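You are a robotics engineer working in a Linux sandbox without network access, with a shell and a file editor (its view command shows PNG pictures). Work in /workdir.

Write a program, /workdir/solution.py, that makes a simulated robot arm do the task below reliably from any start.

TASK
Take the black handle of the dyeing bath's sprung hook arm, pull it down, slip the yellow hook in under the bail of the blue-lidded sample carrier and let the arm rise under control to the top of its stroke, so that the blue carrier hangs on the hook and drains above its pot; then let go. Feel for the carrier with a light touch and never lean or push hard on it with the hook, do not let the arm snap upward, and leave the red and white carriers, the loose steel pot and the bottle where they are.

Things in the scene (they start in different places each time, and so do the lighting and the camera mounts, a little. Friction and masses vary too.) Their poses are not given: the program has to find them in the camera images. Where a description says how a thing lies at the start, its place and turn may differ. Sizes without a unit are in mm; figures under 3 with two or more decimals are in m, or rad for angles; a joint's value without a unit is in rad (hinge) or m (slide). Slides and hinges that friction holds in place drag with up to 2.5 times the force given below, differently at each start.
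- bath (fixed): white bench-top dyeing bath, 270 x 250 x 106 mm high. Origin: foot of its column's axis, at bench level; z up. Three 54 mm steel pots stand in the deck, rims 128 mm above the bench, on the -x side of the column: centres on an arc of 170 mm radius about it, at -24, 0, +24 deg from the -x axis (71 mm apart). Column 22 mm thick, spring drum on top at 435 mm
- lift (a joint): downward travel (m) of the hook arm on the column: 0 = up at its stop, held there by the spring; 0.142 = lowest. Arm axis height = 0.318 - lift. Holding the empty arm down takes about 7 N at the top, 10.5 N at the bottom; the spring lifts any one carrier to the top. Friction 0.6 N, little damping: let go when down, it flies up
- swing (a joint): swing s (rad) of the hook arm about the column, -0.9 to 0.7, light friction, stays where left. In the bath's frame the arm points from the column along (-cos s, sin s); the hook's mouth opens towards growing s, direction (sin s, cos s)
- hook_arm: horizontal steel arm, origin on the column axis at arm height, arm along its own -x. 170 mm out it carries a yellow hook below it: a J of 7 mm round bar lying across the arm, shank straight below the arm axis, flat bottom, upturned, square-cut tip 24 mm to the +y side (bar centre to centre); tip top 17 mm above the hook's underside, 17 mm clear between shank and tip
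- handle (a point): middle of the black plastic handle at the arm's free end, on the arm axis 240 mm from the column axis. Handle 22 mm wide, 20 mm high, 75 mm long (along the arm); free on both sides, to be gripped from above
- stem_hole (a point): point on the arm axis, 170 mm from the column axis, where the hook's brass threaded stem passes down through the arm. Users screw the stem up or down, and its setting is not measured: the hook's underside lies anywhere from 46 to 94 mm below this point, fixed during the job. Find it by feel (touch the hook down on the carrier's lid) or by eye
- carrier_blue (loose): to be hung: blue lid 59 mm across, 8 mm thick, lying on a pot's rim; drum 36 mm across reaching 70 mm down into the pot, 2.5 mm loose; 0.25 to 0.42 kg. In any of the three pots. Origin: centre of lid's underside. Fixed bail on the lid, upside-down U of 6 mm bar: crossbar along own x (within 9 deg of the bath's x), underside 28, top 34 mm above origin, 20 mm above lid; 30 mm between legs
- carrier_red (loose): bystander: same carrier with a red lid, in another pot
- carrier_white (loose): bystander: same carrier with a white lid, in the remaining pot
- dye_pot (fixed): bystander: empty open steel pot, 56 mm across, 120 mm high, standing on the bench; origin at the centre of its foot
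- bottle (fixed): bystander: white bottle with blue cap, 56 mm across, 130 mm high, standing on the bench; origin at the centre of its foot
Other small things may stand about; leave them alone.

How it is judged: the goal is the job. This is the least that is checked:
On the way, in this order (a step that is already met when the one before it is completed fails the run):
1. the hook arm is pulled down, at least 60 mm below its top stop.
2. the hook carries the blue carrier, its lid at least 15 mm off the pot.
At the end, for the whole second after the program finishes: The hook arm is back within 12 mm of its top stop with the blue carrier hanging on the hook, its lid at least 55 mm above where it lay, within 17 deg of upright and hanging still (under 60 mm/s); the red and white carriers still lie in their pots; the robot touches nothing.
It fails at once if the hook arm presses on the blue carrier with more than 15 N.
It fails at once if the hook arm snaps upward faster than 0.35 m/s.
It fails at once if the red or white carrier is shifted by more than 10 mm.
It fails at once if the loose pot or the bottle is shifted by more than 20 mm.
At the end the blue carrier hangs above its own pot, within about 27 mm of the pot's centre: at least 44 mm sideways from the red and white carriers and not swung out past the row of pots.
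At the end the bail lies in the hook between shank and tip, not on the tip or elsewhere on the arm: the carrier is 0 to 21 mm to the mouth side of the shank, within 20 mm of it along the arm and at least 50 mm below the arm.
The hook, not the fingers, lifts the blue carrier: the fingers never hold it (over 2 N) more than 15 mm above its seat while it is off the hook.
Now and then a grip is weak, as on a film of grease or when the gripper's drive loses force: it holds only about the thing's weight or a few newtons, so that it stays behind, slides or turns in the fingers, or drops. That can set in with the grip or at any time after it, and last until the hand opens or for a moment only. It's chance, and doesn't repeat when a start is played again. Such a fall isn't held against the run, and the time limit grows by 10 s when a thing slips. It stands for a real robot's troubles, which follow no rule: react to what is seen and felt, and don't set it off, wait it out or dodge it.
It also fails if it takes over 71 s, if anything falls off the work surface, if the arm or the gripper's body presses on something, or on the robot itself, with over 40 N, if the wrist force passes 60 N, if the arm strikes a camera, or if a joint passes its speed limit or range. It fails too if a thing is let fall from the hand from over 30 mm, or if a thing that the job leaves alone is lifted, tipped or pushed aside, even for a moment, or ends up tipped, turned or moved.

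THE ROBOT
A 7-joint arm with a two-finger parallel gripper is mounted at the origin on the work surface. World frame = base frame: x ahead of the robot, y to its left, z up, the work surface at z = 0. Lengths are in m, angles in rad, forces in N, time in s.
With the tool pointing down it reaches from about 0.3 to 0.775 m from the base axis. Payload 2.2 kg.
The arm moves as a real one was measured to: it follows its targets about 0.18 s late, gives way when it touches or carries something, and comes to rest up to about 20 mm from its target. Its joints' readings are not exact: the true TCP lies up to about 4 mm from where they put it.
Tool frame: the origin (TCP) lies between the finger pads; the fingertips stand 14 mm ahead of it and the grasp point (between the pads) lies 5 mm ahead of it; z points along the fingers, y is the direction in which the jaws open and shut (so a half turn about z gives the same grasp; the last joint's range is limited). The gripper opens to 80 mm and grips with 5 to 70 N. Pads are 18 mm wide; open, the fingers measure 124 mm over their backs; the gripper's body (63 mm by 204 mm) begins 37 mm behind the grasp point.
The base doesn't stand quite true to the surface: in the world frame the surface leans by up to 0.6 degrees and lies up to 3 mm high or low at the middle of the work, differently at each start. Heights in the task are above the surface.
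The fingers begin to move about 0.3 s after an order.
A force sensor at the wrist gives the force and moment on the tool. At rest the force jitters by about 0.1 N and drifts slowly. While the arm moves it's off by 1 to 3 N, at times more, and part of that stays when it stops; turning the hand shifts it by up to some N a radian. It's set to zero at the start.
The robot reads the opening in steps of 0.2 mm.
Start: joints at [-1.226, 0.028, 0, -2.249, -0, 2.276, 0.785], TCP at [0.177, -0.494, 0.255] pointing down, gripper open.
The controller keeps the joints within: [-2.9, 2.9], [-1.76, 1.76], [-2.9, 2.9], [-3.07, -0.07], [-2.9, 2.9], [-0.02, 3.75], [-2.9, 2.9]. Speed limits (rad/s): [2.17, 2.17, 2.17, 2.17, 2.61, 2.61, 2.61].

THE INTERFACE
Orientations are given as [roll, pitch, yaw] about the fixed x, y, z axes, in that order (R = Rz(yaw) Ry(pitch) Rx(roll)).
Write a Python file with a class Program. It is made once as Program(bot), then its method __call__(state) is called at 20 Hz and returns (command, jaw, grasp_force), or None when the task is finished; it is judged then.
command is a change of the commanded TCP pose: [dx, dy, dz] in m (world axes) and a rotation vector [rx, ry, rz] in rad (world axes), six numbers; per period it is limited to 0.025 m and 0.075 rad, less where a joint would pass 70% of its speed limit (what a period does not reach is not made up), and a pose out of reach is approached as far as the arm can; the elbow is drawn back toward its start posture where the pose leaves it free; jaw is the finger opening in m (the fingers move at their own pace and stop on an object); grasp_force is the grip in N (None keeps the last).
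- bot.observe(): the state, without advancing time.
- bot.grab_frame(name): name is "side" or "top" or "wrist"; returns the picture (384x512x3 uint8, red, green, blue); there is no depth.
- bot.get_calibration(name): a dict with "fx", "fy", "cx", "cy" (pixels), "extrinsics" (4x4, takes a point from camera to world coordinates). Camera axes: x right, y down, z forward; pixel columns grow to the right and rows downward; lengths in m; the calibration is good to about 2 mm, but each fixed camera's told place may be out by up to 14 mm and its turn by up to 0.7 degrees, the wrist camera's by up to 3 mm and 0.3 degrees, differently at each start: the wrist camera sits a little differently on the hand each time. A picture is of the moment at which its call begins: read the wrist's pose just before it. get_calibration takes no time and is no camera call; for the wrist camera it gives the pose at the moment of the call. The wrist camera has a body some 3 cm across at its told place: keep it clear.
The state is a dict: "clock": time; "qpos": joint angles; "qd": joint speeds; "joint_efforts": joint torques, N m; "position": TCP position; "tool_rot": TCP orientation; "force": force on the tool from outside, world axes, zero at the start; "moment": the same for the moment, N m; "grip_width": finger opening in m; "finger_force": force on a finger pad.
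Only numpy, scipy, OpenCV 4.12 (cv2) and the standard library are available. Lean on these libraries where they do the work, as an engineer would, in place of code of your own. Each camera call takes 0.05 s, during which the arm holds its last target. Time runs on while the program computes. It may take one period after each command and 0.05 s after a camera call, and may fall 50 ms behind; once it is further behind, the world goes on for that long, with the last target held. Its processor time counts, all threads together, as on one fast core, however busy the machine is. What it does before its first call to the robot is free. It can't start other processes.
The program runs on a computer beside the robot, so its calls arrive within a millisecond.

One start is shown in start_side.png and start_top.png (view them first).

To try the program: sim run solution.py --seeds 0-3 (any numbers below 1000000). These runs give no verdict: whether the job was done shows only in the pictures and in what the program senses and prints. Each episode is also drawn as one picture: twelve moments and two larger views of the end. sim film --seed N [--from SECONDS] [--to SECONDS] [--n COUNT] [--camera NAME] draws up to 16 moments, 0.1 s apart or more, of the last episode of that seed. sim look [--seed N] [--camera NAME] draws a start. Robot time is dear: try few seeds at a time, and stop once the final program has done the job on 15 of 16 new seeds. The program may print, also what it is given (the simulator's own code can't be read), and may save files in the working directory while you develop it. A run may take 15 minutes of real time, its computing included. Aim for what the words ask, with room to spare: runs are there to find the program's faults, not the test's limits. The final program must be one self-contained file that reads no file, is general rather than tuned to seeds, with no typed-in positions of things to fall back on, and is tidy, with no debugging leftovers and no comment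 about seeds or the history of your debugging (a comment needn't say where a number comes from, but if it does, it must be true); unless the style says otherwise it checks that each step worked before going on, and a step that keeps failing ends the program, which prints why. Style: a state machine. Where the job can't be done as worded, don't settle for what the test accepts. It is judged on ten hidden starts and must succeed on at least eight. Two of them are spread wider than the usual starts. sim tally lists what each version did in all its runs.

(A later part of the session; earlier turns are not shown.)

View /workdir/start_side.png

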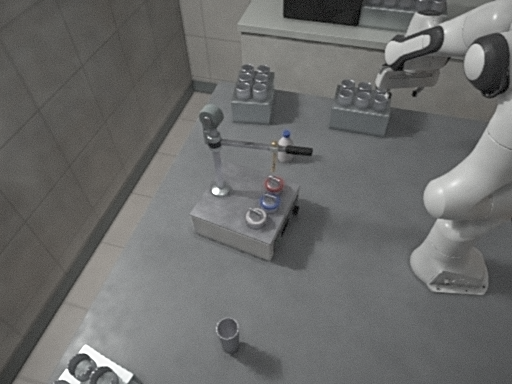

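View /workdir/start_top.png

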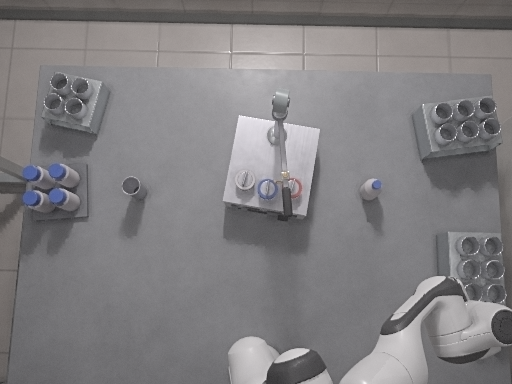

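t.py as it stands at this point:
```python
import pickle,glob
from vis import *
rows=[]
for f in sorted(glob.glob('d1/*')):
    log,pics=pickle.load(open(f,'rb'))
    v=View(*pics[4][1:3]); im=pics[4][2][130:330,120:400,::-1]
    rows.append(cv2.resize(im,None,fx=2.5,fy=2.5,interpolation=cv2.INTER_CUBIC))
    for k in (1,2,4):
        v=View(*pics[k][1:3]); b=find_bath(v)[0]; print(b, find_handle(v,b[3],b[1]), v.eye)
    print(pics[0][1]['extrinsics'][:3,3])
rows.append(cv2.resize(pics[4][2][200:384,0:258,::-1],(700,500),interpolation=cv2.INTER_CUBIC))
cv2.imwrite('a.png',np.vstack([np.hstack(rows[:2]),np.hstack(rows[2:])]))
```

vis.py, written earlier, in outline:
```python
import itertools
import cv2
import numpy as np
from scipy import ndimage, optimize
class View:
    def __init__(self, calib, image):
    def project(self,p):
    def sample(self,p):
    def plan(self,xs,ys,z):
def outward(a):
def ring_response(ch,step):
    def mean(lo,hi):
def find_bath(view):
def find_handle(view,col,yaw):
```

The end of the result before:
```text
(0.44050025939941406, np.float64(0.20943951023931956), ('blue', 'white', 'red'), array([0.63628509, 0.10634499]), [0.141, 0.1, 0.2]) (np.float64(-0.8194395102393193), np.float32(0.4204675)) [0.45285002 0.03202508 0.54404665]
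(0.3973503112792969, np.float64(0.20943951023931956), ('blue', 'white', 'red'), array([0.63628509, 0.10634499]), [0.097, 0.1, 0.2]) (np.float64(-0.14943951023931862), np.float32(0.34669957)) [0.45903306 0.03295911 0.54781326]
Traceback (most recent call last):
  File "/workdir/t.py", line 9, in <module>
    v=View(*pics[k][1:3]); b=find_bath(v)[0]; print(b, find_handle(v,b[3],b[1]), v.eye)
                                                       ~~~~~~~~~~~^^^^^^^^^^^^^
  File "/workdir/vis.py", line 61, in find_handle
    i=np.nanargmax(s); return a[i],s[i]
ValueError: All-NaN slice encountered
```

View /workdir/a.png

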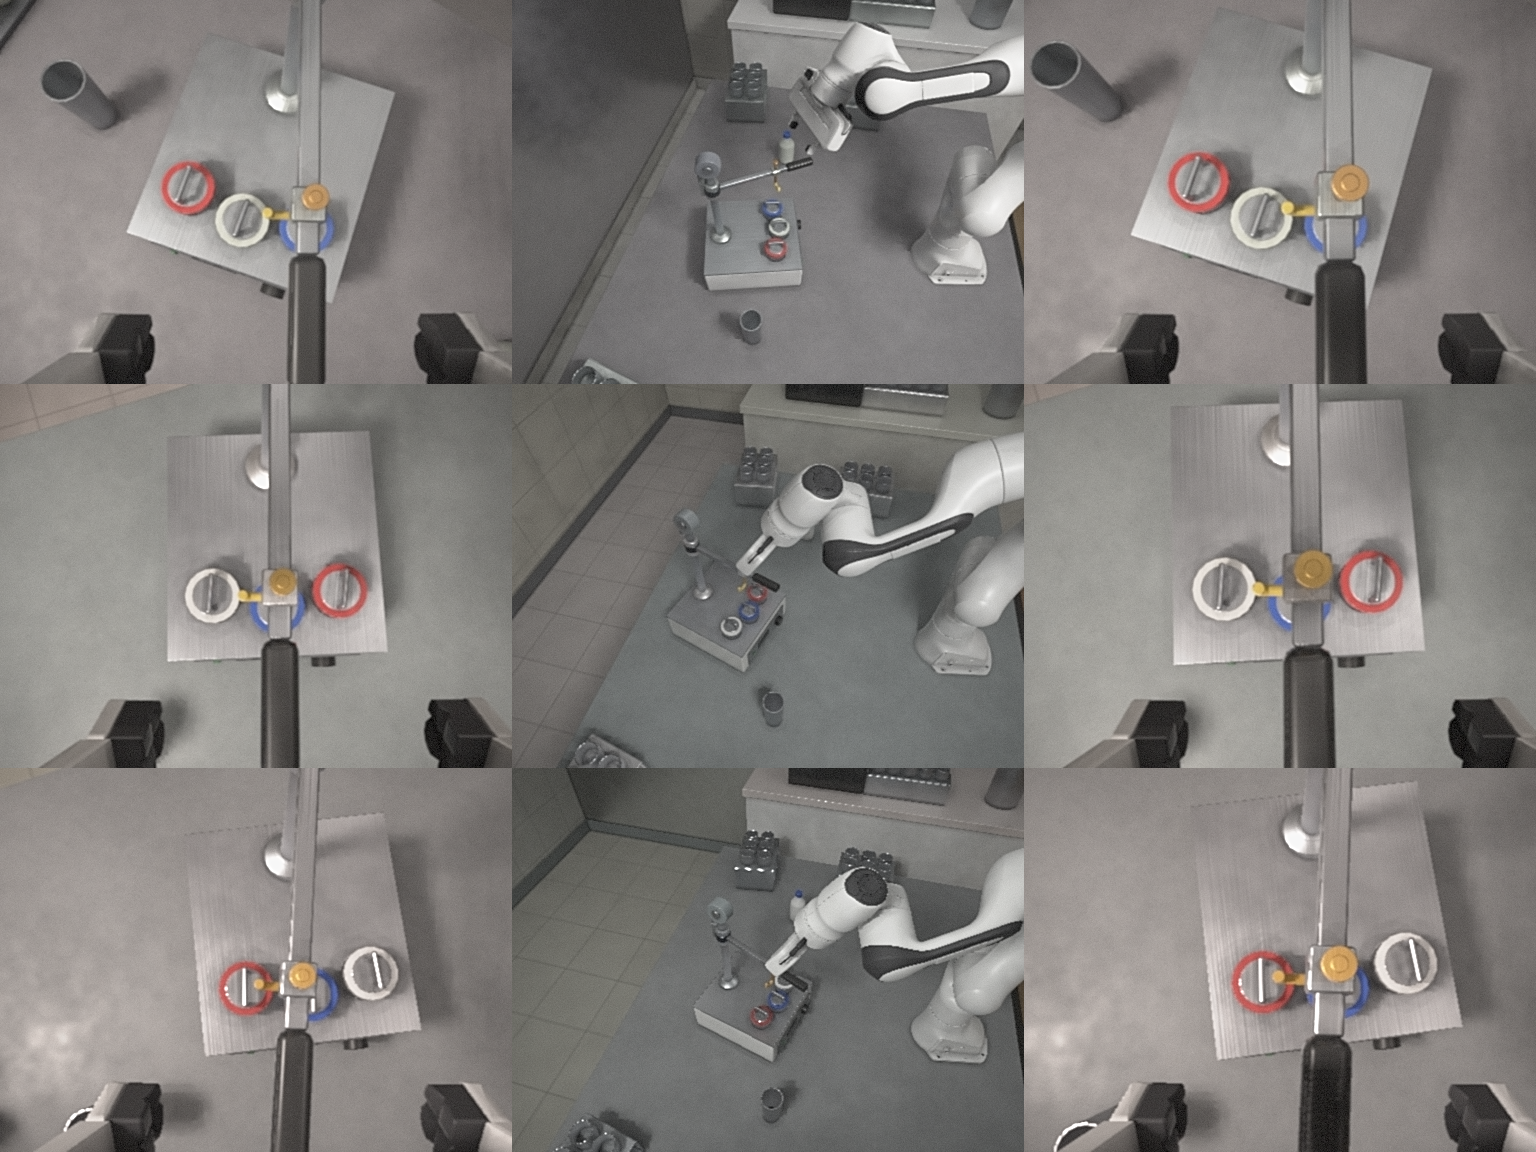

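```bash
cd /workdir; mkdir -p d2; cat > m1.py <<'E'
class Program(Base):
    dir='d2'
    def main(s):
        v=s.view('top'); b=find_bath(v)[0]; col=b[3]; a,_=find_handle(v,col,b[1])
        R=hand_rot(a,np.radians(20)); t=np.array([np.sin(a),np.cos(a)])
        yield from s.move(s.cp+[0,0,.13],s.cR,.6)
        yield from s.move(np.r_[col+.32*outward(a)+.025*t,.46],R,2.)
        yield from s.wait(.6); s.view('wrist')
        yield from s.move(np.r_[col+.245*outward(a)+.01*t,.42],R,.8)
        yield from s.wait(.6); s.view('wrist'); print(s.st['qpos'])
E
cat vis.py base.py m1.py > p1.py; sim run p1.py --seeds 3-8 | grep -v drawn
cat > t.py <<'E'
import pickle,glob,cv2,numpy as np
ims=[]
for f in sorted(glob.glob('d2/*')):
    log,pics=pickle.load(open(f,'rb'))
    ims+=[p[2][...,::-1] for p in pics[1:]]
cv2.imwrite('a.png',np.vstack([np.hstack(ims[i:i+4]) for i in (0,4,8)]))
E
python3 t.py
```

View /workdir/a.png

```text
seed 3: ran (6.02 s, 0.12 s of it while the program computed)
  peaks (forces smoothed over 0.04 s; joint_speed as a share of its limit): {'wrist_N': 2.58, 'joint_speed': 0.4}
  printed:
    [-0.24762097 -0.60485366  0.14142098 -2.54158358  0.12016625  2.28626461
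      0.6961744 ]
seed 4: ran (6.15 s, 0.25 s of it while the program computed)
  peaks (forces smoothed over 0.04 s; joint_speed as a share of its limit): {'wrist_N': 2.55, 'joint_speed': 0.54}
  printed:
    [-0.14909739 -0.31121113  0.54295815 -2.2130616  -0.16251531  2.10815298
      1.90287235]
seed 5: ran (6.01 s, 0.11 s of it while the program computed)
  peaks (forces smoothed over 0.04 s; joint_speed as a share of its limit): {'wrist_N': 2.6, 'joint_speed': 0.4}
  printed:
    [-0.18526938 -0.42676578  0.22649486 -2.39494208  0.05650123  2.3194724
      0.91122425]
seed 6: ran (6.01 s, 0.11 s of it while the program computed)
  peaks (forces smoothed over 0.04 s; joint_speed as a share of its limit): {'wrist_N': 2.51, 'joint_speed': 0.33}
  printed:
    [-0.32226602 -0.48664899  0.04701799 -2.44134547  0.26296812  2.2422542
      0.11408855]
seed 7: ran (6.06 s, 0.16 s of it while the program computed)
  peaks (forces smoothed over 0.04 s; joint_speed as a share of its limit): {'wrist_N': 2.53, 'joint_speed': 0.45}
  printed:
    [-0.16110522 -0.57331985  0.24104951 -2.50407285  0.02631305  2.27293284
      1.09587198]
seed 8: ran (5.99 s, 0.09 s of it while the program computed)
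  peaks (forces smoothed over 0.04 s; joint_speed as a share of its limit): {'wrist_N': 2.55, 'joint_speed': 0.48}
  printed:
    [-0.04115767 -0.63392777  0.18278486 -2.55822416  0.12573223  2.27657372
      0.75738742]
6 run
```

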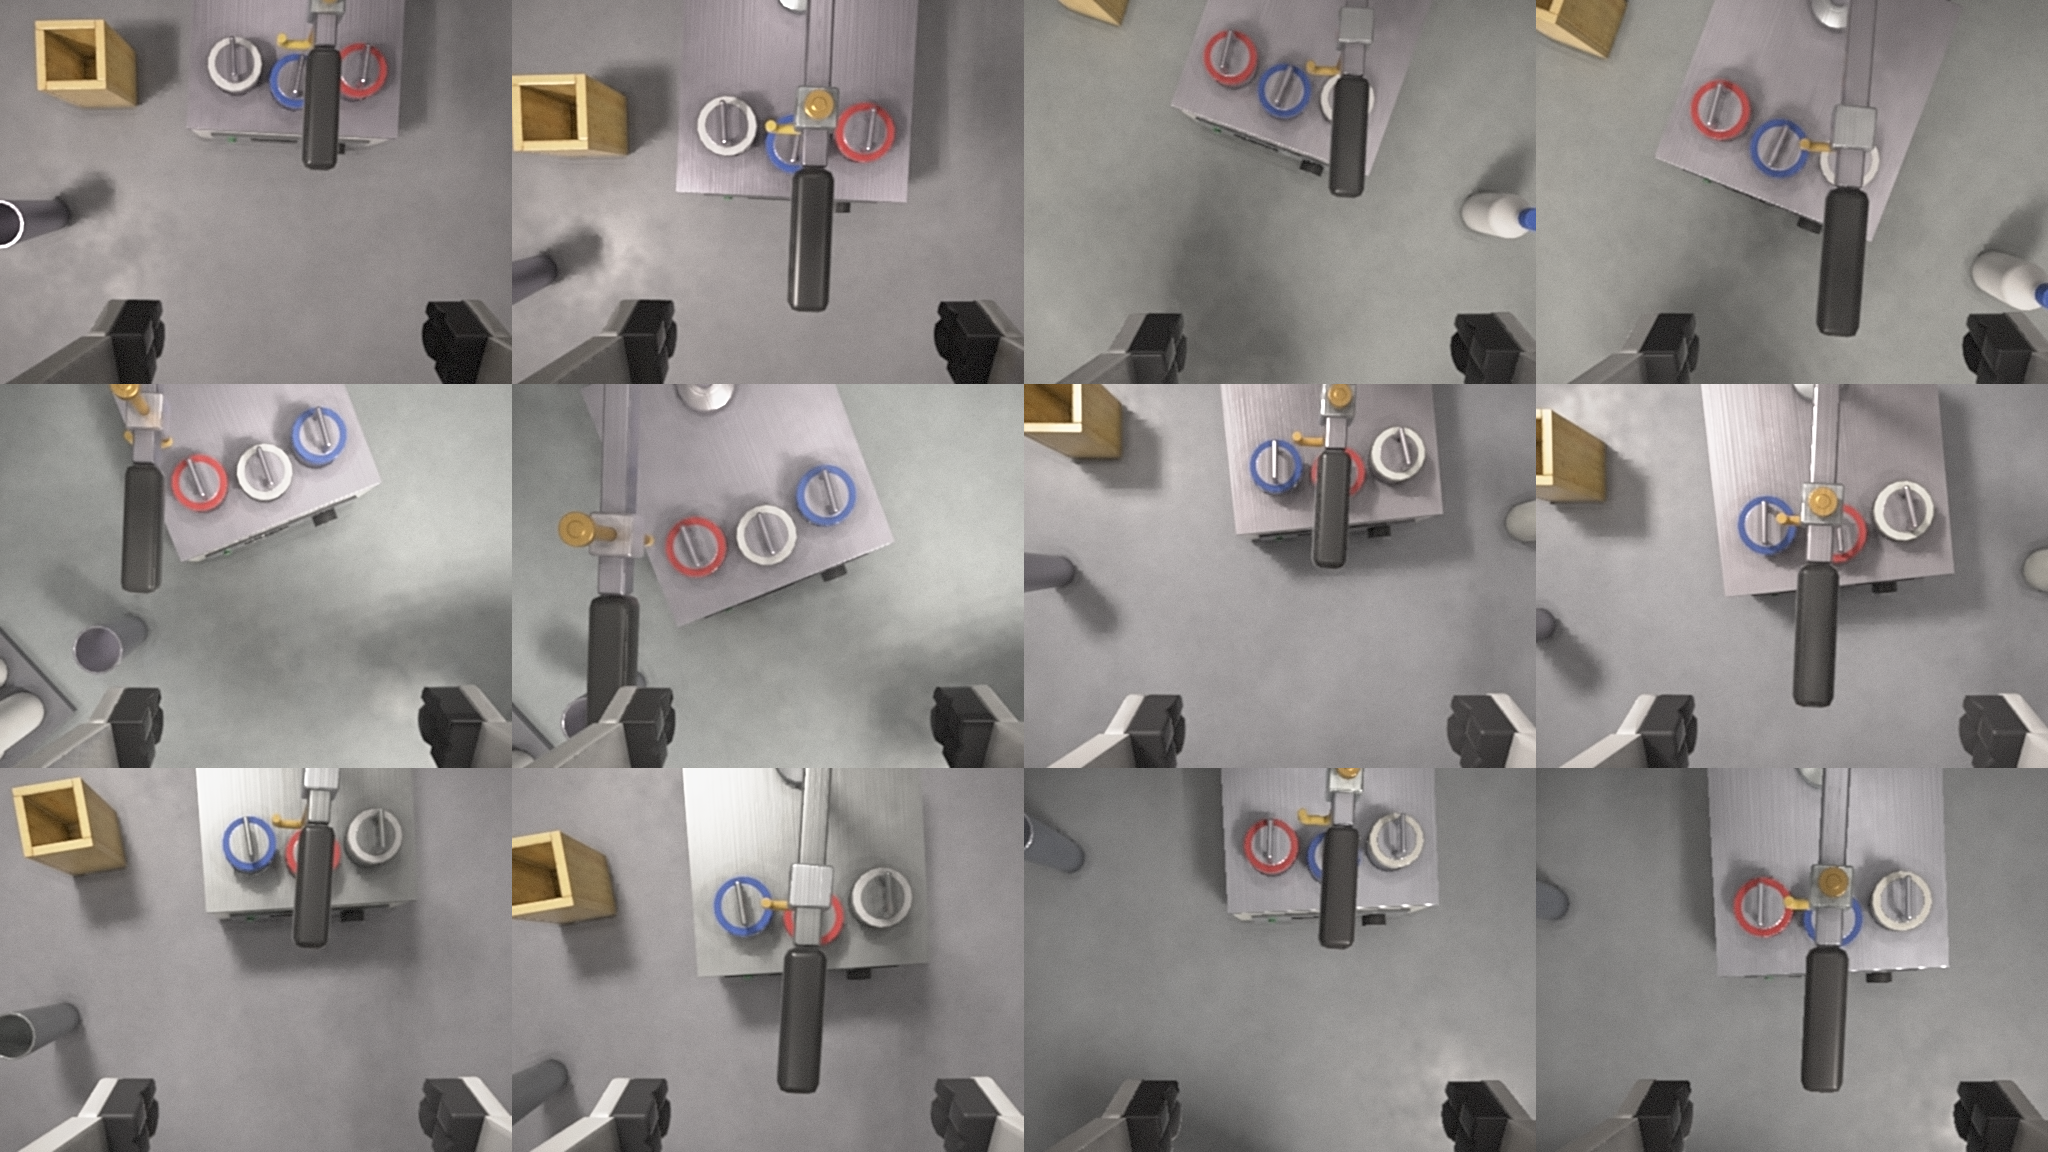

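```bash
cd /workdir; cat > vis.py <<'E'
import itertools
from dataclasses import dataclass

import cv2
import numpy as np
from scipy import optimize
from scipy.spatial.transform import Rotation

# ---- The bath (m, rad) ----
HOOK_R = 0.170                      # column axis to the hook and to the pots
POT_SWINGS = np.radians([-24.0, 0.0, 24.0])
SWING_RANGE = (-0.9, 0.7)
ARM_TOP_Z = 0.318
MAX_LIFT = 0.142
LID_Z, LID_THICKNESS = 0.136, 0.008
LID_R, LID_INNER_R = 0.0295, 0.021  # the lid shows as a coloured ring
BAIL_HEIGHT = 0.026                 # top of the bail above the lid
HANDLE_SPAN = (0.2025, 0.2775)
HANDLE_HALF_WIDTH, HANDLE_HALF_HEIGHT = 0.011, 0.010
HOOK_DROP_RANGE = (0.046, 0.094)    # arm axis to the hook's underside
HOOK_WIDTH, HOOK_TIP_HEIGHT, HOOK_BAR_R = 0.024, 0.017, 0.0035

UP = np.array([0.0, 0.0, 1.0])


def outward(bearing):
    """Unit vector from the column along an arm at this bearing (swing minus bath yaw)."""
    return np.stack([-np.cos(bearing), np.sin(bearing), 0 * bearing], -1)


def mouthward(bearing):
    """Unit vector across the arm, the way the hook's mouth opens."""
    return np.stack([np.sin(bearing), np.cos(bearing), 0 * bearing], -1)


@dataclass
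class Bath:
    foot: np.ndarray    # the column's foot in the world
    yaw: float
    lids: tuple         # lid colours in order of growing swing
    bearing: float = 0.0

    def point(self, bearing, radius, height):
        return self.foot + radius * outward(bearing) + height * UP

    def pot_bearing(self, colour):
        return POT_SWINGS[self.lids.index(colour)] - self.yaw

    def lid(self, colour):
        return self.point(self.pot_bearing(colour), HOOK_R, LID_Z)

    def polar(self, point):
        """Bearing, radius and height of a world point."""
        x, y, z = point - self.foot
        return np.arctan2(y, -x), np.hypot(x, y), z


# ---- Vision ----

class View:
    """A calibrated picture, whose colour channels are sampled at world points."""

    def __init__(self, calibration, image):
        pose = np.asarray(calibration["extrinsics"])
        self.axes, self.eye = pose[:3, :3], pose[:3, 3]
        self.focal = np.array([calibration["fx"], calibration["fy"]])
        self.centre = np.array([calibration["cx"], calibration["cy"]])
        r, g, b = cv2.split(image.astype(np.float32))
        level = (r + g + b) / 3 + 20
        self.channels = {
            "blue": (b - np.maximum(r, g)) / level,
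            "red": (r - np.maximum(g, b)) / level,
            "yellow": np.minimum(g - b, r - b) / level,
            "white": 0.5 * np.log(np.minimum(r, g) + 20),
            "black": -np.log(cv2.max(cv2.max(r, g), b) + 10),
        }

    def pixels(self, points):
        local = (points - self.eye) @ self.axes
        return local[..., :2] / local[..., 2:] * self.focal + self.centre

    def sample(self, channel, points):
        """Channel values at the points; NaN outside the picture."""
        uv = self.pixels(points).astype(np.float32)
        values = cv2.remap(self.channels[channel], uv.reshape(-1, uv.shape[-2], 2), None,
                           cv2.INTER_LINEAR, borderValue=np.nan)
        return values.reshape(uv.shape[:-1])

    def contrast(self, channel, points, normals, gap, cap):
        """Drop of a channel across outline points, along their outward normals."""
        inner = self.sample(channel, points - gap * normals)
        outer = self.sample(channel, points + gap * normals)
        return np.tanh(np.nan_to_num(inner - outer) / cap)


def find_lids(view, xs, ys):
    """Search a grid for the arc of three coloured rings. Returns the bath and the weaker
    of the red and blue rings' responses."""
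    step = xs[1] - xs[0]
    grid = np.stack(np.meshgrid(xs, ys, [LID_Z], indexing="ij"), -1)[:, :, 0]
    n = int(0.04 / step)
    radius = np.hypot(*np.mgrid[-n:n + 1, -n:n + 1]) * step
    rings = {}
    for colour, cap in (("blue", 0.2), ("red", 0.2), ("white", 0.1)):
        plan = view.sample(colour, grid)
        plan = np.nan_to_num(plan, nan=np.nanmedian(plan))
        inside, ring, outside = (
            cv2.filter2D(plan, -1, band / band.sum())
            for band in ((radius >= lo) & (radius < hi)
                         for lo, hi in ((0.008, 0.018), (0.022, 0.029), (0.032, 0.038))))
        response = np.clip(ring - np.maximum(inside, outside), 0, None)
        rings[colour] = cap * np.tanh(response / cap)

    best = (-1.0, None, 0.0)
    for yaw in np.radians(np.arange(-50, 51, 2)):
        shifts = HOOK_R * (outward(-yaw) - outward(POT_SWINGS - yaw))[:, :2] / step
        moved = {(colour, k): np.roll(ring, tuple(np.rint(shift).astype(int)), (0, 1))
                 for colour, ring in rings.items() for k, shift in enumerate(shifts)}
        for order in itertools.permutations(rings):
            parts = {colour: moved[colour, k] for k, colour in enumerate(order)}
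            _, score, _, (j, i) = cv2.minMaxLoc(sum(parts.values()))
            if score > best[0]:
                foot = grid[i, j] - LID_Z * UP - HOOK_R * outward(-yaw)
                best = (score, Bath(foot, yaw, order), min(parts["red"][i, j], parts["blue"][i, j]))
    return best[1], best[2]


def find_handle(view, bath):
    """Bearing at which the handle's strip is darkest against both its sides, and by how much."""
    bearings = np.arange(SWING_RANGE[0] - 0.2, SWING_RANGE[1] + 0.2, 0.01) - bath.yaw
    radii = np.linspace(HANDLE_SPAN[0] + 0.012, HANDLE_SPAN[1] - 0.012, 14)
    axis = bath.foot + ARM_TOP_Z * UP + outward(bearings)[:, None] * radii[:, None]
    side = mouthward(bearings)[:, None]
    core = np.mean([view.sample("black", axis + o * side) for o in (-0.007, 0.0, 0.007)], 0)
    darkness = np.minimum(*(np.median(np.nan_to_num(core - view.sample("black", axis + o * side)), 1)
                            for o in (-0.021, 0.021)))
    return bearings[darkness.argmax()], darkness.max()


RING_NORMALS = outward(np.linspace(0, 2 * np.pi, 60, endpoint=False))


def lid_score(view, colour, centre, gap):
    """How well a lid's ring, its top at this centre, matches the picture (1 at best)."""
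    rim = centre + LID_R * RING_NORMALS
    facing = np.einsum("ij,ij->i", view.eye - rim, RING_NORMALS) > 0
    rim[facing, 2] -= LID_THICKNESS
    outer = view.contrast(colour, rim, RING_NORMALS, gap, 0.25)
    inner = view.contrast(colour, centre + LID_INNER_R * RING_NORMALS, -RING_NORMALS, gap, 0.25)
    return (outer.mean() + inner.mean()) / 2


def handle_score(view, bath, gap):
    """How well the handle's outline, at the top of the stroke, matches the picture."""
    out, side = outward(bath.bearing), mouthward(bath.bearing)
    along = np.linspace(HANDLE_SPAN[0] + 0.005, HANDLE_SPAN[1] - 0.005, 16)[:, None] * out
    across = np.linspace(-0.006, 0.006, 5)[:, None] * side
    points = bath.foot + ARM_TOP_Z * UP + np.vstack([
        along + HANDLE_HALF_WIDTH * side, along - HANDLE_HALF_WIDTH * side,
        across + HANDLE_SPAN[0] * out, across + HANDLE_SPAN[1] * out])
    normals = np.repeat([side, -side, -out, out], [16, 16, 5, 5], 0)
    facing = np.einsum("ij,ij->i", view.eye - points, normals) > 0
    points[:, 2] += np.where(facing, -0.007, 0.007)
    return view.contrast("black", points, normals, gap, 0.8).mean()


def maximise(score, start, steps, gaps):
    """Climb score(x, gap) from coarse edges to fine ones; steps give the scale of x per gap."""
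    x = np.asarray(start, float)
    for gap in gaps:
        scale = np.asarray(steps) * gap
        simplex = np.vstack([np.zeros(len(x)), np.eye(len(x))])
        fit = optimize.minimize(lambda u: -score(x + u * scale, gap), simplex[0], method="Nelder-Mead",
                                options=dict(initial_simplex=simplex, xatol=0.1, fatol=0.01, maxfev=200))
        x = x + fit.x * scale
    return x, -fit.fun


def refine_bath(views, bath):
    """Fit the lids and the handle to several views. Returns the bath and the match (1 at best)."""
    def model(x):
        middle, yaw, bearing = x[:3], x[3], x[4]
        return Bath(middle - HOOK_R * outward(-yaw), yaw, bath.lids, bearing)

    def score(x, gap):
        b = model(x)
        return np.mean([(handle_score(v, b, gap) + np.mean([lid_score(v, c, b.lid(c), gap) for c in b.lids])) / 2
                        for v in views])

    start = [*bath.point(-bath.yaw, HOOK_R, 0.0), bath.yaw, bath.bearing]
    x, match = maximise(score, start, [1, 1, 1, 6, 4], (0.004, 0.002, 0.0012))
    return model(x), match


def hook_score(view, heel, bearing):
    """How well the hook's bottom and tip match the picture, for each heel (the point where the
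    shank's axis meets the underside)."""
    out, side = outward(bearing), mouthward(bearing)
    bottom = np.linspace(0.012, HOOK_WIDTH - 0.002, 5)[:, None] * side + HOOK_BAR_R * UP
    tip = HOOK_WIDTH * side + np.linspace(0.006, HOOK_TIP_HEIGHT, 5)[:, None] * UP
    clear = HOOK_BAR_R + 0.002
    body = np.vstack([bottom + o * out for o in (-0.002, 0.002)]
                     + [tip + o * side for o in (-0.002, 0.002)])
    around = np.vstack([bottom[:3] + clear * out, bottom[:3] - clear * out, tip + clear * side,
                        tip[-1] - clear * out, tip[0] + clear * out])
    yellow = [np.tanh(np.nan_to_num(view.sample("yellow", heel[..., None, :] + p)).clip(0) / 0.4).mean(-1)
              for p in (body, around)]
    return yellow[0] - yellow[1]


def find_hook(views, bath, bearing, heights, reach):
    """Search about the arm's line for the hook's heel. Returns it and the match."""
    offsets = np.arange(-reach, reach + 1e-6, 0.0005)
    r, t, z = (g[..., None] for g in np.meshgrid(offsets, offsets, heights, indexing="ij"))
    heels = (bath.point(bearing, HOOK_R, 0.0) + r * outward(bearing) + t * mouthward(bearing) + z * UP).reshape(-1, 3)
    score = np.mean([hook_score(v, heels, bearing) for v in views], 0)
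    return heels[score.argmax()], score.max()
E
cat > t.py <<'E'
import pickle,glob,time
from vis import *
np.set_printoptions(precision=1,suppress=True,linewidth=200)
ims=[]
for f in sorted(glob.glob('d2/*')):
    log,pics=pickle.load(open(f,'rb'))
    vs=[View(*p[1:3]) for p in pics]; t=time.process_time()
    b0,q0=find_lids(vs[0],np.arange(.25,.8,.003),np.arange(-.45,.45,.003)); m=b0.point(-b0.yaw,.17,0)
    t1=time.process_time()
    b,q=find_lids(vs[2],m[0]+np.arange(-.14,.14,.002),m[1]+np.arange(-.18,.18,.002))
    b.bearing,h=find_handle(vs[2],b);t2=time.process_time()
    b2,mt=refine_bath(vs[1:],b);t3=time.process_time()
    heel,hs=find_hook(vs[1:],b2,b2.bearing,.318-np.arange(.04,.1,.001),.003);t4=time.process_time()
    print(b0.foot*1e3,b.foot*1e3,b2.foot*1e3,np.degrees([b0.yaw,b.yaw,b2.yaw,b.bearing,b2.bearing]),b0.lids==b.lids,'q %.2f %.2f %.2f %.2f %.2f'%(q0,q,h,mt,hs),np.diff([t,t1,t2,t3,t4]))
    pb,pr,pz=b2.polar(heel);print('   heel lat %.1f r %.1f drop %.1f'%((pb-b2.bearing)*170,pr*1e3,318-pz*1e3),[ (maximise(lambda x,g:sum(lid_score(v,c,b2.lid(c)+[x[0],x[1],0],g) for v in vs[1:]),[0,0],[1,1],(.002,.001))[0]*1e3) for c in b2.lids])
    for v,p in zip(vs[1:],pics[1:]):
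        S=3; im=cv2.resize(p[2][...,::-1],None,fx=S,fy=S,interpolation=cv2.INTER_CUBIC)
        pts=[b2.lid(c)+R*RING_NORMALS[::2] for c in b2.lids for R in (LID_R,LID_INNER_R)]
        s=mouthward(b2.bearing)
        pts+=[[b2.point(b2.bearing,r,.325)+k*.011*s for r in np.linspace(*HANDLE_SPAN,10) for k in(-1,1)],[heel+.024*s+.017*UP,heel+.024*s+.0035*UP,heel+.012*s+.0035*UP,b2.foot+.11*UP]]
        for u in v.pixels(np.vstack(pts)): cv2.circle(im,tuple(np.rint((u+.5)*S-.5).astype(int)),1,(0,255,0),-1)
        u=int(np.clip(v.pixels(heel)[0]*S-330,0,1536-660)); ims.append(im[:900,u:u+660])
cv2.imwrite('a.png',np.vstack([np.hstack(ims[i:i+3]) for i in (0,3)]))
E
python3 t.py
```

View /workdir/a.png

```text
[730.3 -14.7   0. ] [735.4 -26.5   0. ] [736.7 -28.9  -7.9] [ -8.  -10.   -9.6   8.9   9.6] True q 0.11 0.16 0.65 0.38 0.55 [0.4 0.2 0.8 0.1]
   heel lat -2.0 r 173.0 drop 71.0 [array([-1. , -0.6]), array([-1.1,  1.4]), array([-0.2,  4.2])]
[689.9 -47.9   0. ] [687.1 -65.8   0. ] [690.8 -59.8  -3.4] [ -2.   -6.   -3.7 -11.2 -12.5] True q 0.13 0.18 0.71 0.37 0.51 [0.4 0.2 0.5 0.1]
   heel lat -1.0 r 171.5 drop 90.0 [array([-5.2, -3.9]), array([-3.2,  0.2]), array([0.3, 0.1])]
[694.  108.9   0. ] [706.4  93.1   0. ] [705.5  90.7   8.6] [-14.  -16.  -16.7  42.4  40.2] True q 0.12 0.18 0.61 0.42 0.17 [0.3 0.1 0.5 0.1]
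   heel lat 3.0 r 171.5 drop 51.0 [array([0.3, 1.2]), array([-0.3, -0.2]), array([-1., -0.])]
[677.9 -72.1   0. ] [676. -74.   0.] [678.1 -72.6  -7.1] [2.  0.  1.  8.  8.2] True q 0.11 0.18 0.72 0.36 0.45 [0.3 0.1 0.5 0.1]
   heel lat 0.0 r 172.0 drop 74.0 [array([-2.6, -4.3]), array([-1.5, -0.9]), array([-0.7,  0.6])]
[679.3 -35.7   0. ] [675.3 -53.3   0. ] [676.1 -52.1  -3.6] [ -8.  -12.  -11.   18.3  18.5] True q 0.11 0.18 0.52 0.33 0.47 [0.4 0.2 0.8 0.1]
   heel lat -1.5 r 172.5 drop 83.0 [array([-1.1,  0.5]), array([-1.5, -0.3]), array([0.2, 0.5])]
[666.4  74.5   0. ] [665.3  72.7   0. ] [669.2  69.   -6.6] [10.   8.   7.5 -1.7 -1.5] True q 0.08 0.11 0.71 0.35 0.47 [0.4 0.2 0.7 0.1]
   heel lat -0.0 r 172.0 drop 71.0 [array([-1. , -0.8]), array([-2.7, -0.8]), array([-1.8,  0.2])]
```

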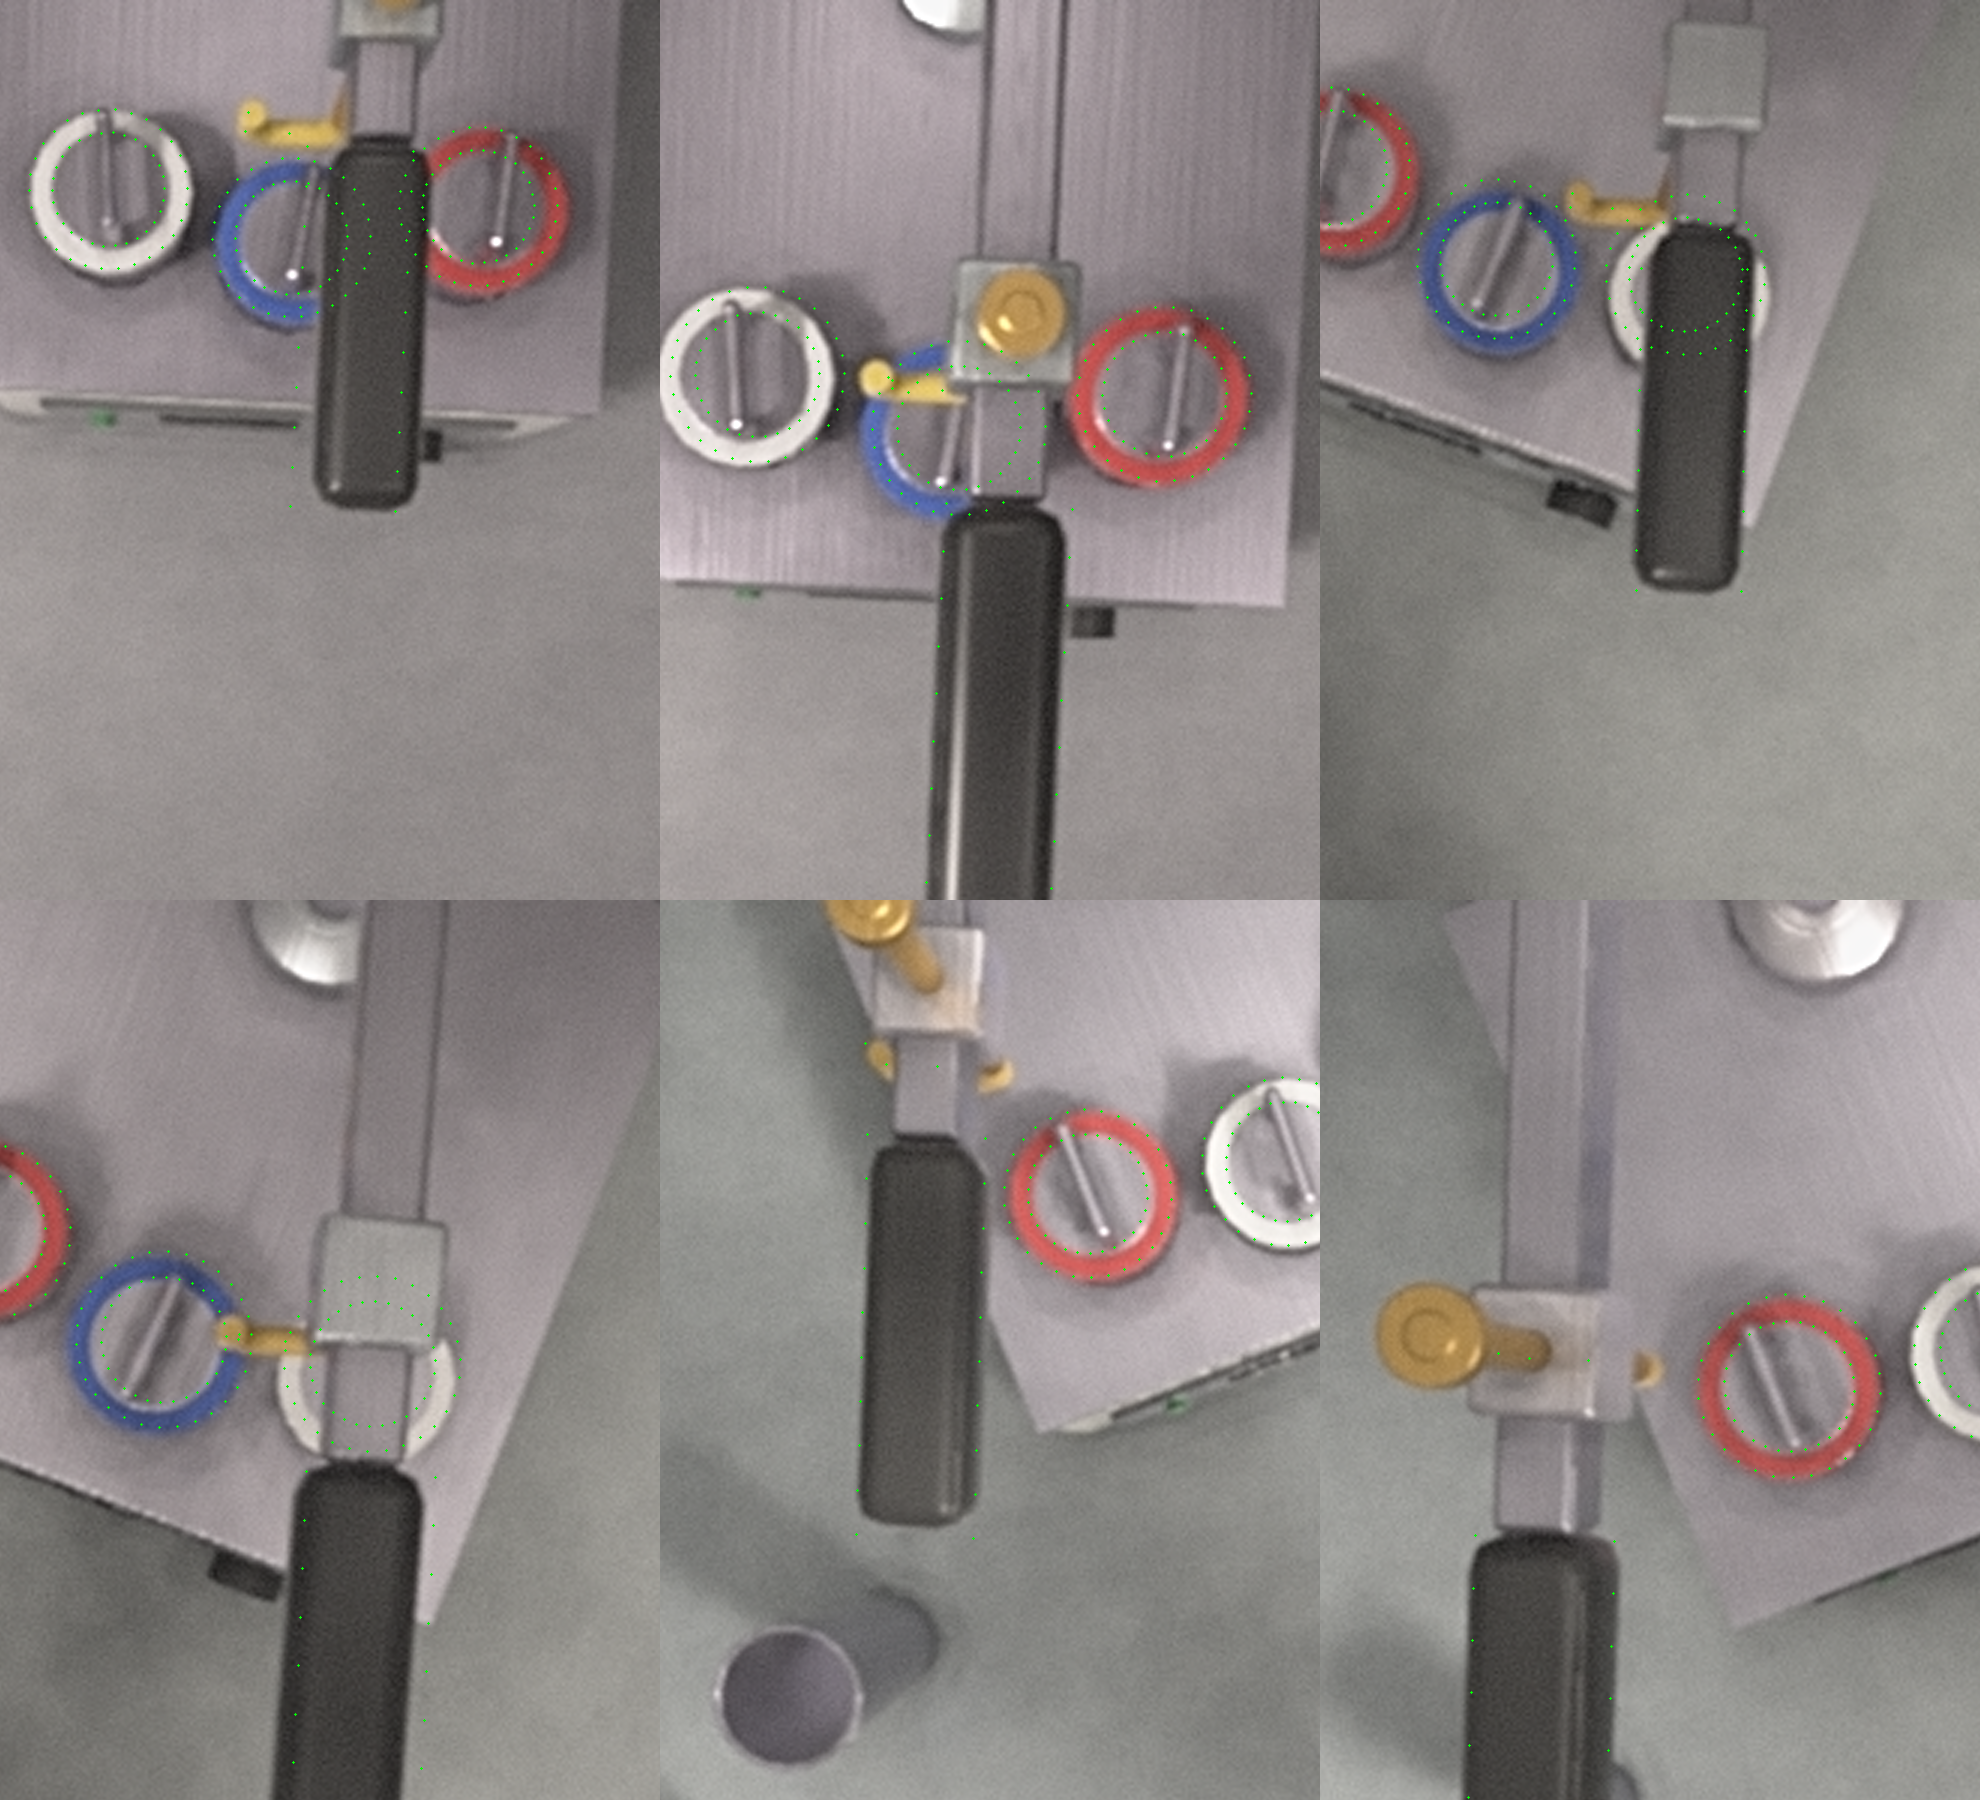

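```bash
cd /workdir; cat > t2.py <<'E'
import pickle,glob,time
import vis
from vis import *
vis.LID_INNER_R=.022; vis.LID_THICKNESS=.003
np.set_printoptions(precision=1,suppress=True,linewidth=200)
for f in sorted(glob.glob('d2/*'))+sorted(glob.glob('d1/*')):
    log,pics=pickle.load(open(f,'rb'))
    v0=View(*pics[0][1:3])
    b0,q0=find_lids(v0,np.arange(.25,.8,.003),np.arange(-.45,.45,.003)); m=b0.point(-b0.yaw,.17,0)
    print(f)
    for p in pics[1:]:
        if p[0]!='wrist': continue
        v=View(*p[1:3])
        b,q=find_lids(v,m[0]+np.arange(-.14,.14,.002),m[1]+np.arange(-.18,.18,.002))
        b.bearing,h=find_handle(v,b)
        L=[maximise(lambda x,g:10*lid_score(v,c,x,g),b.lid(c),[1,1,4],(.003,.002,.001,.001)) for c in b.lids]
        L2=[maximise(lambda x,g:10*lid_score(v,c,np.r_[x,.136],g),b.lid(c)[:2],[1,1],(.003,.002,.001,.001))[0] for c in b.lids]
        def hb(x): return Bath(x[:3]-.24*outward(x[3]),0,0,x[3])
        H=maximise(lambda x,g:10*handle_score(v,hb(x),g),[*b.point(b.bearing,.24,0),b.bearing],[1,1,2,10],(.004,.002,.001,.001))
        print(' eye',v.eye*1e3,'lidz',np.array([l[0][2]*1e3 for l in L]),'sc',np.array([l[1] for l in L]),np.ravel(L2)*1e3,'d',np.linalg.norm(np.diff(L2,axis=0),axis=1)*1e3,'H',H[0]*[1e3,1e3,1e3,57.3],'%.1f'%H[1],'qd %.3f'%np.abs(p[3]['qd']).max())
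E
python3 t2.py
```

```text
d2/1799222038593555256.pkl
 eye [459.4  49.3 555.3] lidz [136.  136.5 132.2] sc [6.3 3.5 6. ] [568.1 -72.4 565.7  -0.5 592.   63.8] d [71.9 69.5] H [500.3   8.6  -1.2   9.1] 4.3 qd 0.170
 eye [533.3  25.3 514.9] lidz [137.6 135.6 131.6] sc [8.1 3.3 6.5] [570.6 -67.5 568.1   3.9 593.6  68.5] d [71.4 69.5] H [499.1  11.2 -10.5   9.2] 6.9 qd 0.081
d2/1799222038926701614.pkl
 eye [423.3 -85.1 559.3] lidz [165.2 142.4 137.1] sc [2.3 5.9 7.6] [ 528.9 -124.2  516.3  -51.2  538.7   15.6] d [74.1 70.4] H [ 456.9 -113.4   -8.9  -10.4] 6.5 qd 0.085
 eye [490.7 -78.5 515.1] lidz [134.5 142.5 140. ] sc [2.2 5.8 8.2] [ 525.6 -118.   518.1  -46.6  540.6   20.3] d [71.8 70.6] H [ 456.6 -109.1   -3.1  -10.8] 6.8 qd 0.055
d2/1799222039987691860.pkl
 eye [464.1 207.3 548.1] lidz [145.9 141.6 148. ] sc [4.9 4.9 7.7] [537.7  66.2 543.3 137.3 577.5 200.2] d [71.3 71.6] H [526.9 249.   -7.5  40.3] 4.1 qd 0.258
 eye [516.9 152.1 512.4] lidz [142.6 136.7 140.8] sc [5.4 5.5 8. ] [538.6  70.  544.  141.  577.8 203.7] d [71.2 71.2] H [534.5 255.  -21.5  40.9] 4.2 qd 0.168
d2/1799222040408499236.pkl
 eye [405.9 -11.5 560.9] lidz [131.2 150.6 135.6] sc [5.9 3.6 5.7] [ 519.3 -146.6  503.7  -77.1  518.    -8.5] d [71.2 70. ] H [439.2 -44.9 -16.6   7.8] 4.3 qd 0.150
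 eye [477.6 -34.5 514.8] lidz [133.  120.5 137.1] sc [6.2 4.1 5.8] [ 522.4 -141.9  506.5  -73.6  520.6   -4. ] d [70.1 71.1] H [440.6 -38.9  -7.2   7.6] 6.3 qd 0.063
d2/1799222054847307882.pkl
 eye [418.1  61.1 555.3] lidz [135.5 148.1 139.4] sc [5.  3.6 6. ] [507.8 -93.3 506.5 -21.3 535.4  43.4] d [72.  70.9] H [448.1  19.2   0.9  15.8] 4.3 qd 0.195
 eye [487.5  27.5 515. ] lidz [136.1 145.  139. ] sc [5.5 4.1 6. ] [509.6 -88.5 507.6 -17.2 536.8  48.1] d [71.3 71.5] H [449.2  23.8  -1.9  18.6] 5.8 qd 0.077
d2/1799222056170923041.pkl
 eye [388.3  87.1 555. ] lidz [137.2 165.  139.3] sc [3.8 2.1 7.7] [520.4 -23.5 496.7  44.1 502.4 113.7] d [71.6 69.9] H [430.6  56.8 -10.   -2.3] 6.1 qd 0.190
 eye [465.5  78.6 514.7] lidz [135.3 134.2 139.4] sc [4.4 2.9 7.9] [522.4 -17.8 497.1  48.7 503.8 119.5] d [71.2 71.1] H [429.9  62.9  -5.1  -2.5] 7.5 qd 0.077
d1/1799221897375539018.pkl
 eye [452.9  32.  544. ] lidz [139.8 132.3 136.7] sc [2.7 4.8 7.7] [500.8   6.  471.3  69.8 468.9 139.7] d [70.3 69.9] H [439.3 -11.4 -21.6 -31.2] 6.2 qd 0.080
 eye [459.   33.  547.8] lidz [114.  132.2 138.3] sc [2.2 4.9 7.7] [501.4   6.4 471.9  70.  469.5 139.9] d [70.2 70. ] H [438.7 -11.3 -21.  -30.3] 6.1 qd 0.044
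 eye [465.1  32.4 493.4] lidz [128.  133.  136.5] sc [2.5 5.  8.2] [501.8   7.2 472.9  71.6 470.4 141.6] d [70.6 70. ] H [439.3 -10.2 -17.8 -30. ] 5.5 qd 0.014
d1/1799221898740813126.pkl
 eye [547.1 113.1 543.5] lidz [142.9 124.7 138.8] sc [7.8 2.6 5.7] [566.9  22.4 574.1  92.6 610.8 155. ] d [70.5 72.4] H [511.  121.4  -8.   20.9] 7.1 qd 0.150
 eye [553.6 114.9 547.8] lidz [143.  156.9 138.4] sc [7.8 2.9 5.6] [567.2  22.7 574.3  93.9 611.3 155.2] d [71.6 71.6] H [511.3 121.6  -9.2  20.6] 7.1 qd 0.100
 eye [558.6 115.3 492.1] lidz [140.8 152.  139.2] sc [8.1 2.4 5.9] [567.   23.  574.8  94.4 610.7 156.1] d [71.8 71.4] H [510.  121.9 -10.4  21.2] 5.3 qd 0.045
d1/1799221901341401752.pkl
 eye [469.5 140.4 543.5] lidz [133.3 141.4 142.6] sc [5.7 3.3 7.3] [475.6  19.  480.8  88.6 513.9 151.9] d [69.8 71.4] H [429.6 146.5  -9.4  26.8] 6.2 qd 0.148
 eye [476.  143.5 547.9] lidz [132.  120.6 139.4] sc [5.6 3.1 7.2] [476.3  19.7 480.7  89.4 514.4 153. ] d [69.8 72. ] H [429.1 146.7 -15.1  26.7] 6.1 qd 0.096
 eye [479.9 144.4 492.7] lidz [132.7 148.8 139.1] sc [5.8 2.7 7.8] [476.1  20.9 480.6  90.8 513.9 153.9] d [70.  71.4] H [427.3 147.4 -15.6  27.3] 5.6 qd 0.042
```

```bash
cd /workdir; python3 - <<'E'
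s=open('vis.py').read()
s=s.replace("LID_Z, LID_THICKNESS = 0.136, 0.008","LID_Z = 0.136").replace("0.0295, 0.021","0.0295, 0.022")
i=s.index("    rim = centre + LID_R"); j=s.index("    inner = view.contrast")
s=s[:i]+"    outer = view.contrast(colour, centre + LID_R * RING_NORMALS, RING_NORMALS, gap, 0.25)\n"+s[j:]
s=s.replace("-0.007, 0.007)\n    return view.contrast","-0.003, 0.003)   # the silhouette of its rounded edges\n    return view.contrast")
s=s.replace("HANDLE_HALF_WIDTH, HANDLE_HALF_HEIGHT = 0.011, 0.010","HANDLE_HALF_WIDTH = 0.011")
i=s.index("def refine_bath"); j=s.index("def hook_score")
s=s[:i]+'''def refine_bath(view, bath):
    """Fit the lids and the raised handle to a picture. Returns the bath and the match."""
    def model(x):
        middle, yaw, bearing = np.r_[x[:2], 0.0], x[2], x[3]
        return Bath(middle - HOOK_R * outward(-yaw), yaw, bath.lids, bearing)

    def score(x, gap):
        b = model(x)
        return handle_score(view, b, gap) + sum(lid_score(view, c, b.lid(c), gap) for c in b.lids)

    start = [*bath.point(-bath.yaw, HOOK_R, 0.0)[:2], bath.yaw, bath.bearing]
    x, match = maximise(score, start, [1, 1, 6, 4], (0.005, 0.0025, 0.0012))
    return model(x), match / 4


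def find_blue_lid(view, guess, reach):
    """Centre of the blue lid near a guess, at the guess's height, and the match."""
    offsets = np.arange(-reach, reach + 1e-6, 0.002)
    centres = guess + np.stack(np.meshgrid(offsets, offsets, [0.0]), -1).reshape(-1, 3)
    start = centres[lid_score(view, "blue", centres, 0.003).argmax()]
    xy, match = maximise(lambda x, gap: lid_score(view, "blue", np.r_[x, guess[2]], gap),
                         start[:2], [1, 1], (0.002, 0.001))
    return np.r_[xy, guess[2]], match


'''+s[j:]
s=s.replace('''    outer = view.contrast(colour, centre + LID_R''','''    centre = centre[..., None, :]
    outer = view.contrast(colour, centre + LID_R''').replace("(outer.mean() + inner.mean()) / 2","(outer + inner).mean(-1) / 2")
i=s.index("def find_hook")
s=s[:i]+'''def find_hook(sightings, drops, reach):
    """Search for the hook's heel in (view, stem hole, bearing) sightings. Returns its offset
    (outward, mouthward, down) from the stem hole and the match."""
    sideways = np.arange(-reach, reach + 1e-6, 0.0005)
    offsets = np.stack(np.meshgrid(sideways, sideways, drops), -1).reshape(-1, 3)
    score = np.mean([hook_score(view, stem + offsets @ [outward(b), mouthward(b), -UP], b)
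                     for view, stem, b in sightings], 0)
    return offsets[score.argmax()], score.max()
'''
open('vis.py','w').write(s)
E
cat > t.py <<'E'
import pickle,glob,time
from vis import *
np.set_printoptions(precision=1,suppress=True,linewidth=200)
for f in sorted(glob.glob('d2/*')):
    log,pics=pickle.load(open(f,'rb'))
    vs=[View(*p[1:3]) for p in pics]
    b0,q0=find_lids(vs[0],np.arange(.25,.8,.003),np.arange(-.45,.45,.003)); m=b0.point(-b0.yaw,.17,0)
    b,q=find_lids(vs[2],m[0]+np.arange(-.14,.14,.002),m[1]+np.arange(-.18,.18,.002))
    b.bearing,h=find_handle(vs[2],b); S=[]
    for v in vs[1:]:
        b2,mt=refine_bath(v,b); S.append((v,b2.point(b2.bearing,.17,.318),b2.bearing))
        print(b2.foot*1e3,np.degrees([b2.yaw,b2.bearing]),'%.2f'%mt,(find_blue_lid(v,b2.lid('blue'),.012)[0]-b2.lid('blue'))*1e3)
    o,hs=find_hook(S,np.arange(.04,.1,.001),.003); print('   ',o*1e3,hs,find_hook(S[:1],np.arange(.04,.1,.001),0)[0]*1e3)
E
python3 t.py
```

```text
[733.  -30.9   0. ] [-9.9  9.3] 0.53 [0.2 1.2 0. ]
[735.8 -24.9   0. ] [-9.4  8.9] 0.62 [0.1 1.1 0. ]
    [ 1.5  0.5 74. ] 0.67619747 [ 0.  0. 78.]
[685.6 -69.2   0. ] [ -5.9 -10.7] 0.57 [-0.   0.3  0. ]
[687.7 -65.2   0. ] [ -6.1 -10.8] 0.58 [-0.5  0.4  0. ]
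    [-1.5  0.5 83. ] 0.5992329 [ 0.  0. 80.]
[706.5  90.1   0. ] [-16.2  41.2] 0.59 [-0.4 -0.6  0. ]
[707.4  94.2   0. ] [-16.   40.8] 0.62 [-0.4 -0.5  0. ]
    [ 0.  3. 52.] 0.18091334 [ 0.  0. 47.]
[674.2 -76.4   0. ] [0.3 8. ] 0.49 [-0.5 -0.5  0. ]
[677.5 -72.1   0. ] [0.3 8. ] 0.55 [-1.4 -0.1  0. ]
    [ 2.   0.5 75. ] 0.5838809 [ 0.  0. 81.]
[674.  -56.7   0. ] [-11.7  18.6] 0.50 [-0.8  0.8  0. ]
[675.4 -50.8   0. ] [-11.3  18.2] 0.58 [0.1 0.7 0. ]
    [ 0.  1. 95.] 0.5594665 [ 0.  0. 95.]
[665.3  65.6   0. ] [ 7.5 -1.9] 0.50 [-0.2  0.4  0. ]
[666.8  71.9   0. ] [ 7.8 -2.2] 0.55 [-1.3 -0.1  0. ]
    [-0.5  0.  75. ] 0.65583354 [ 0.  0. 73.]
```

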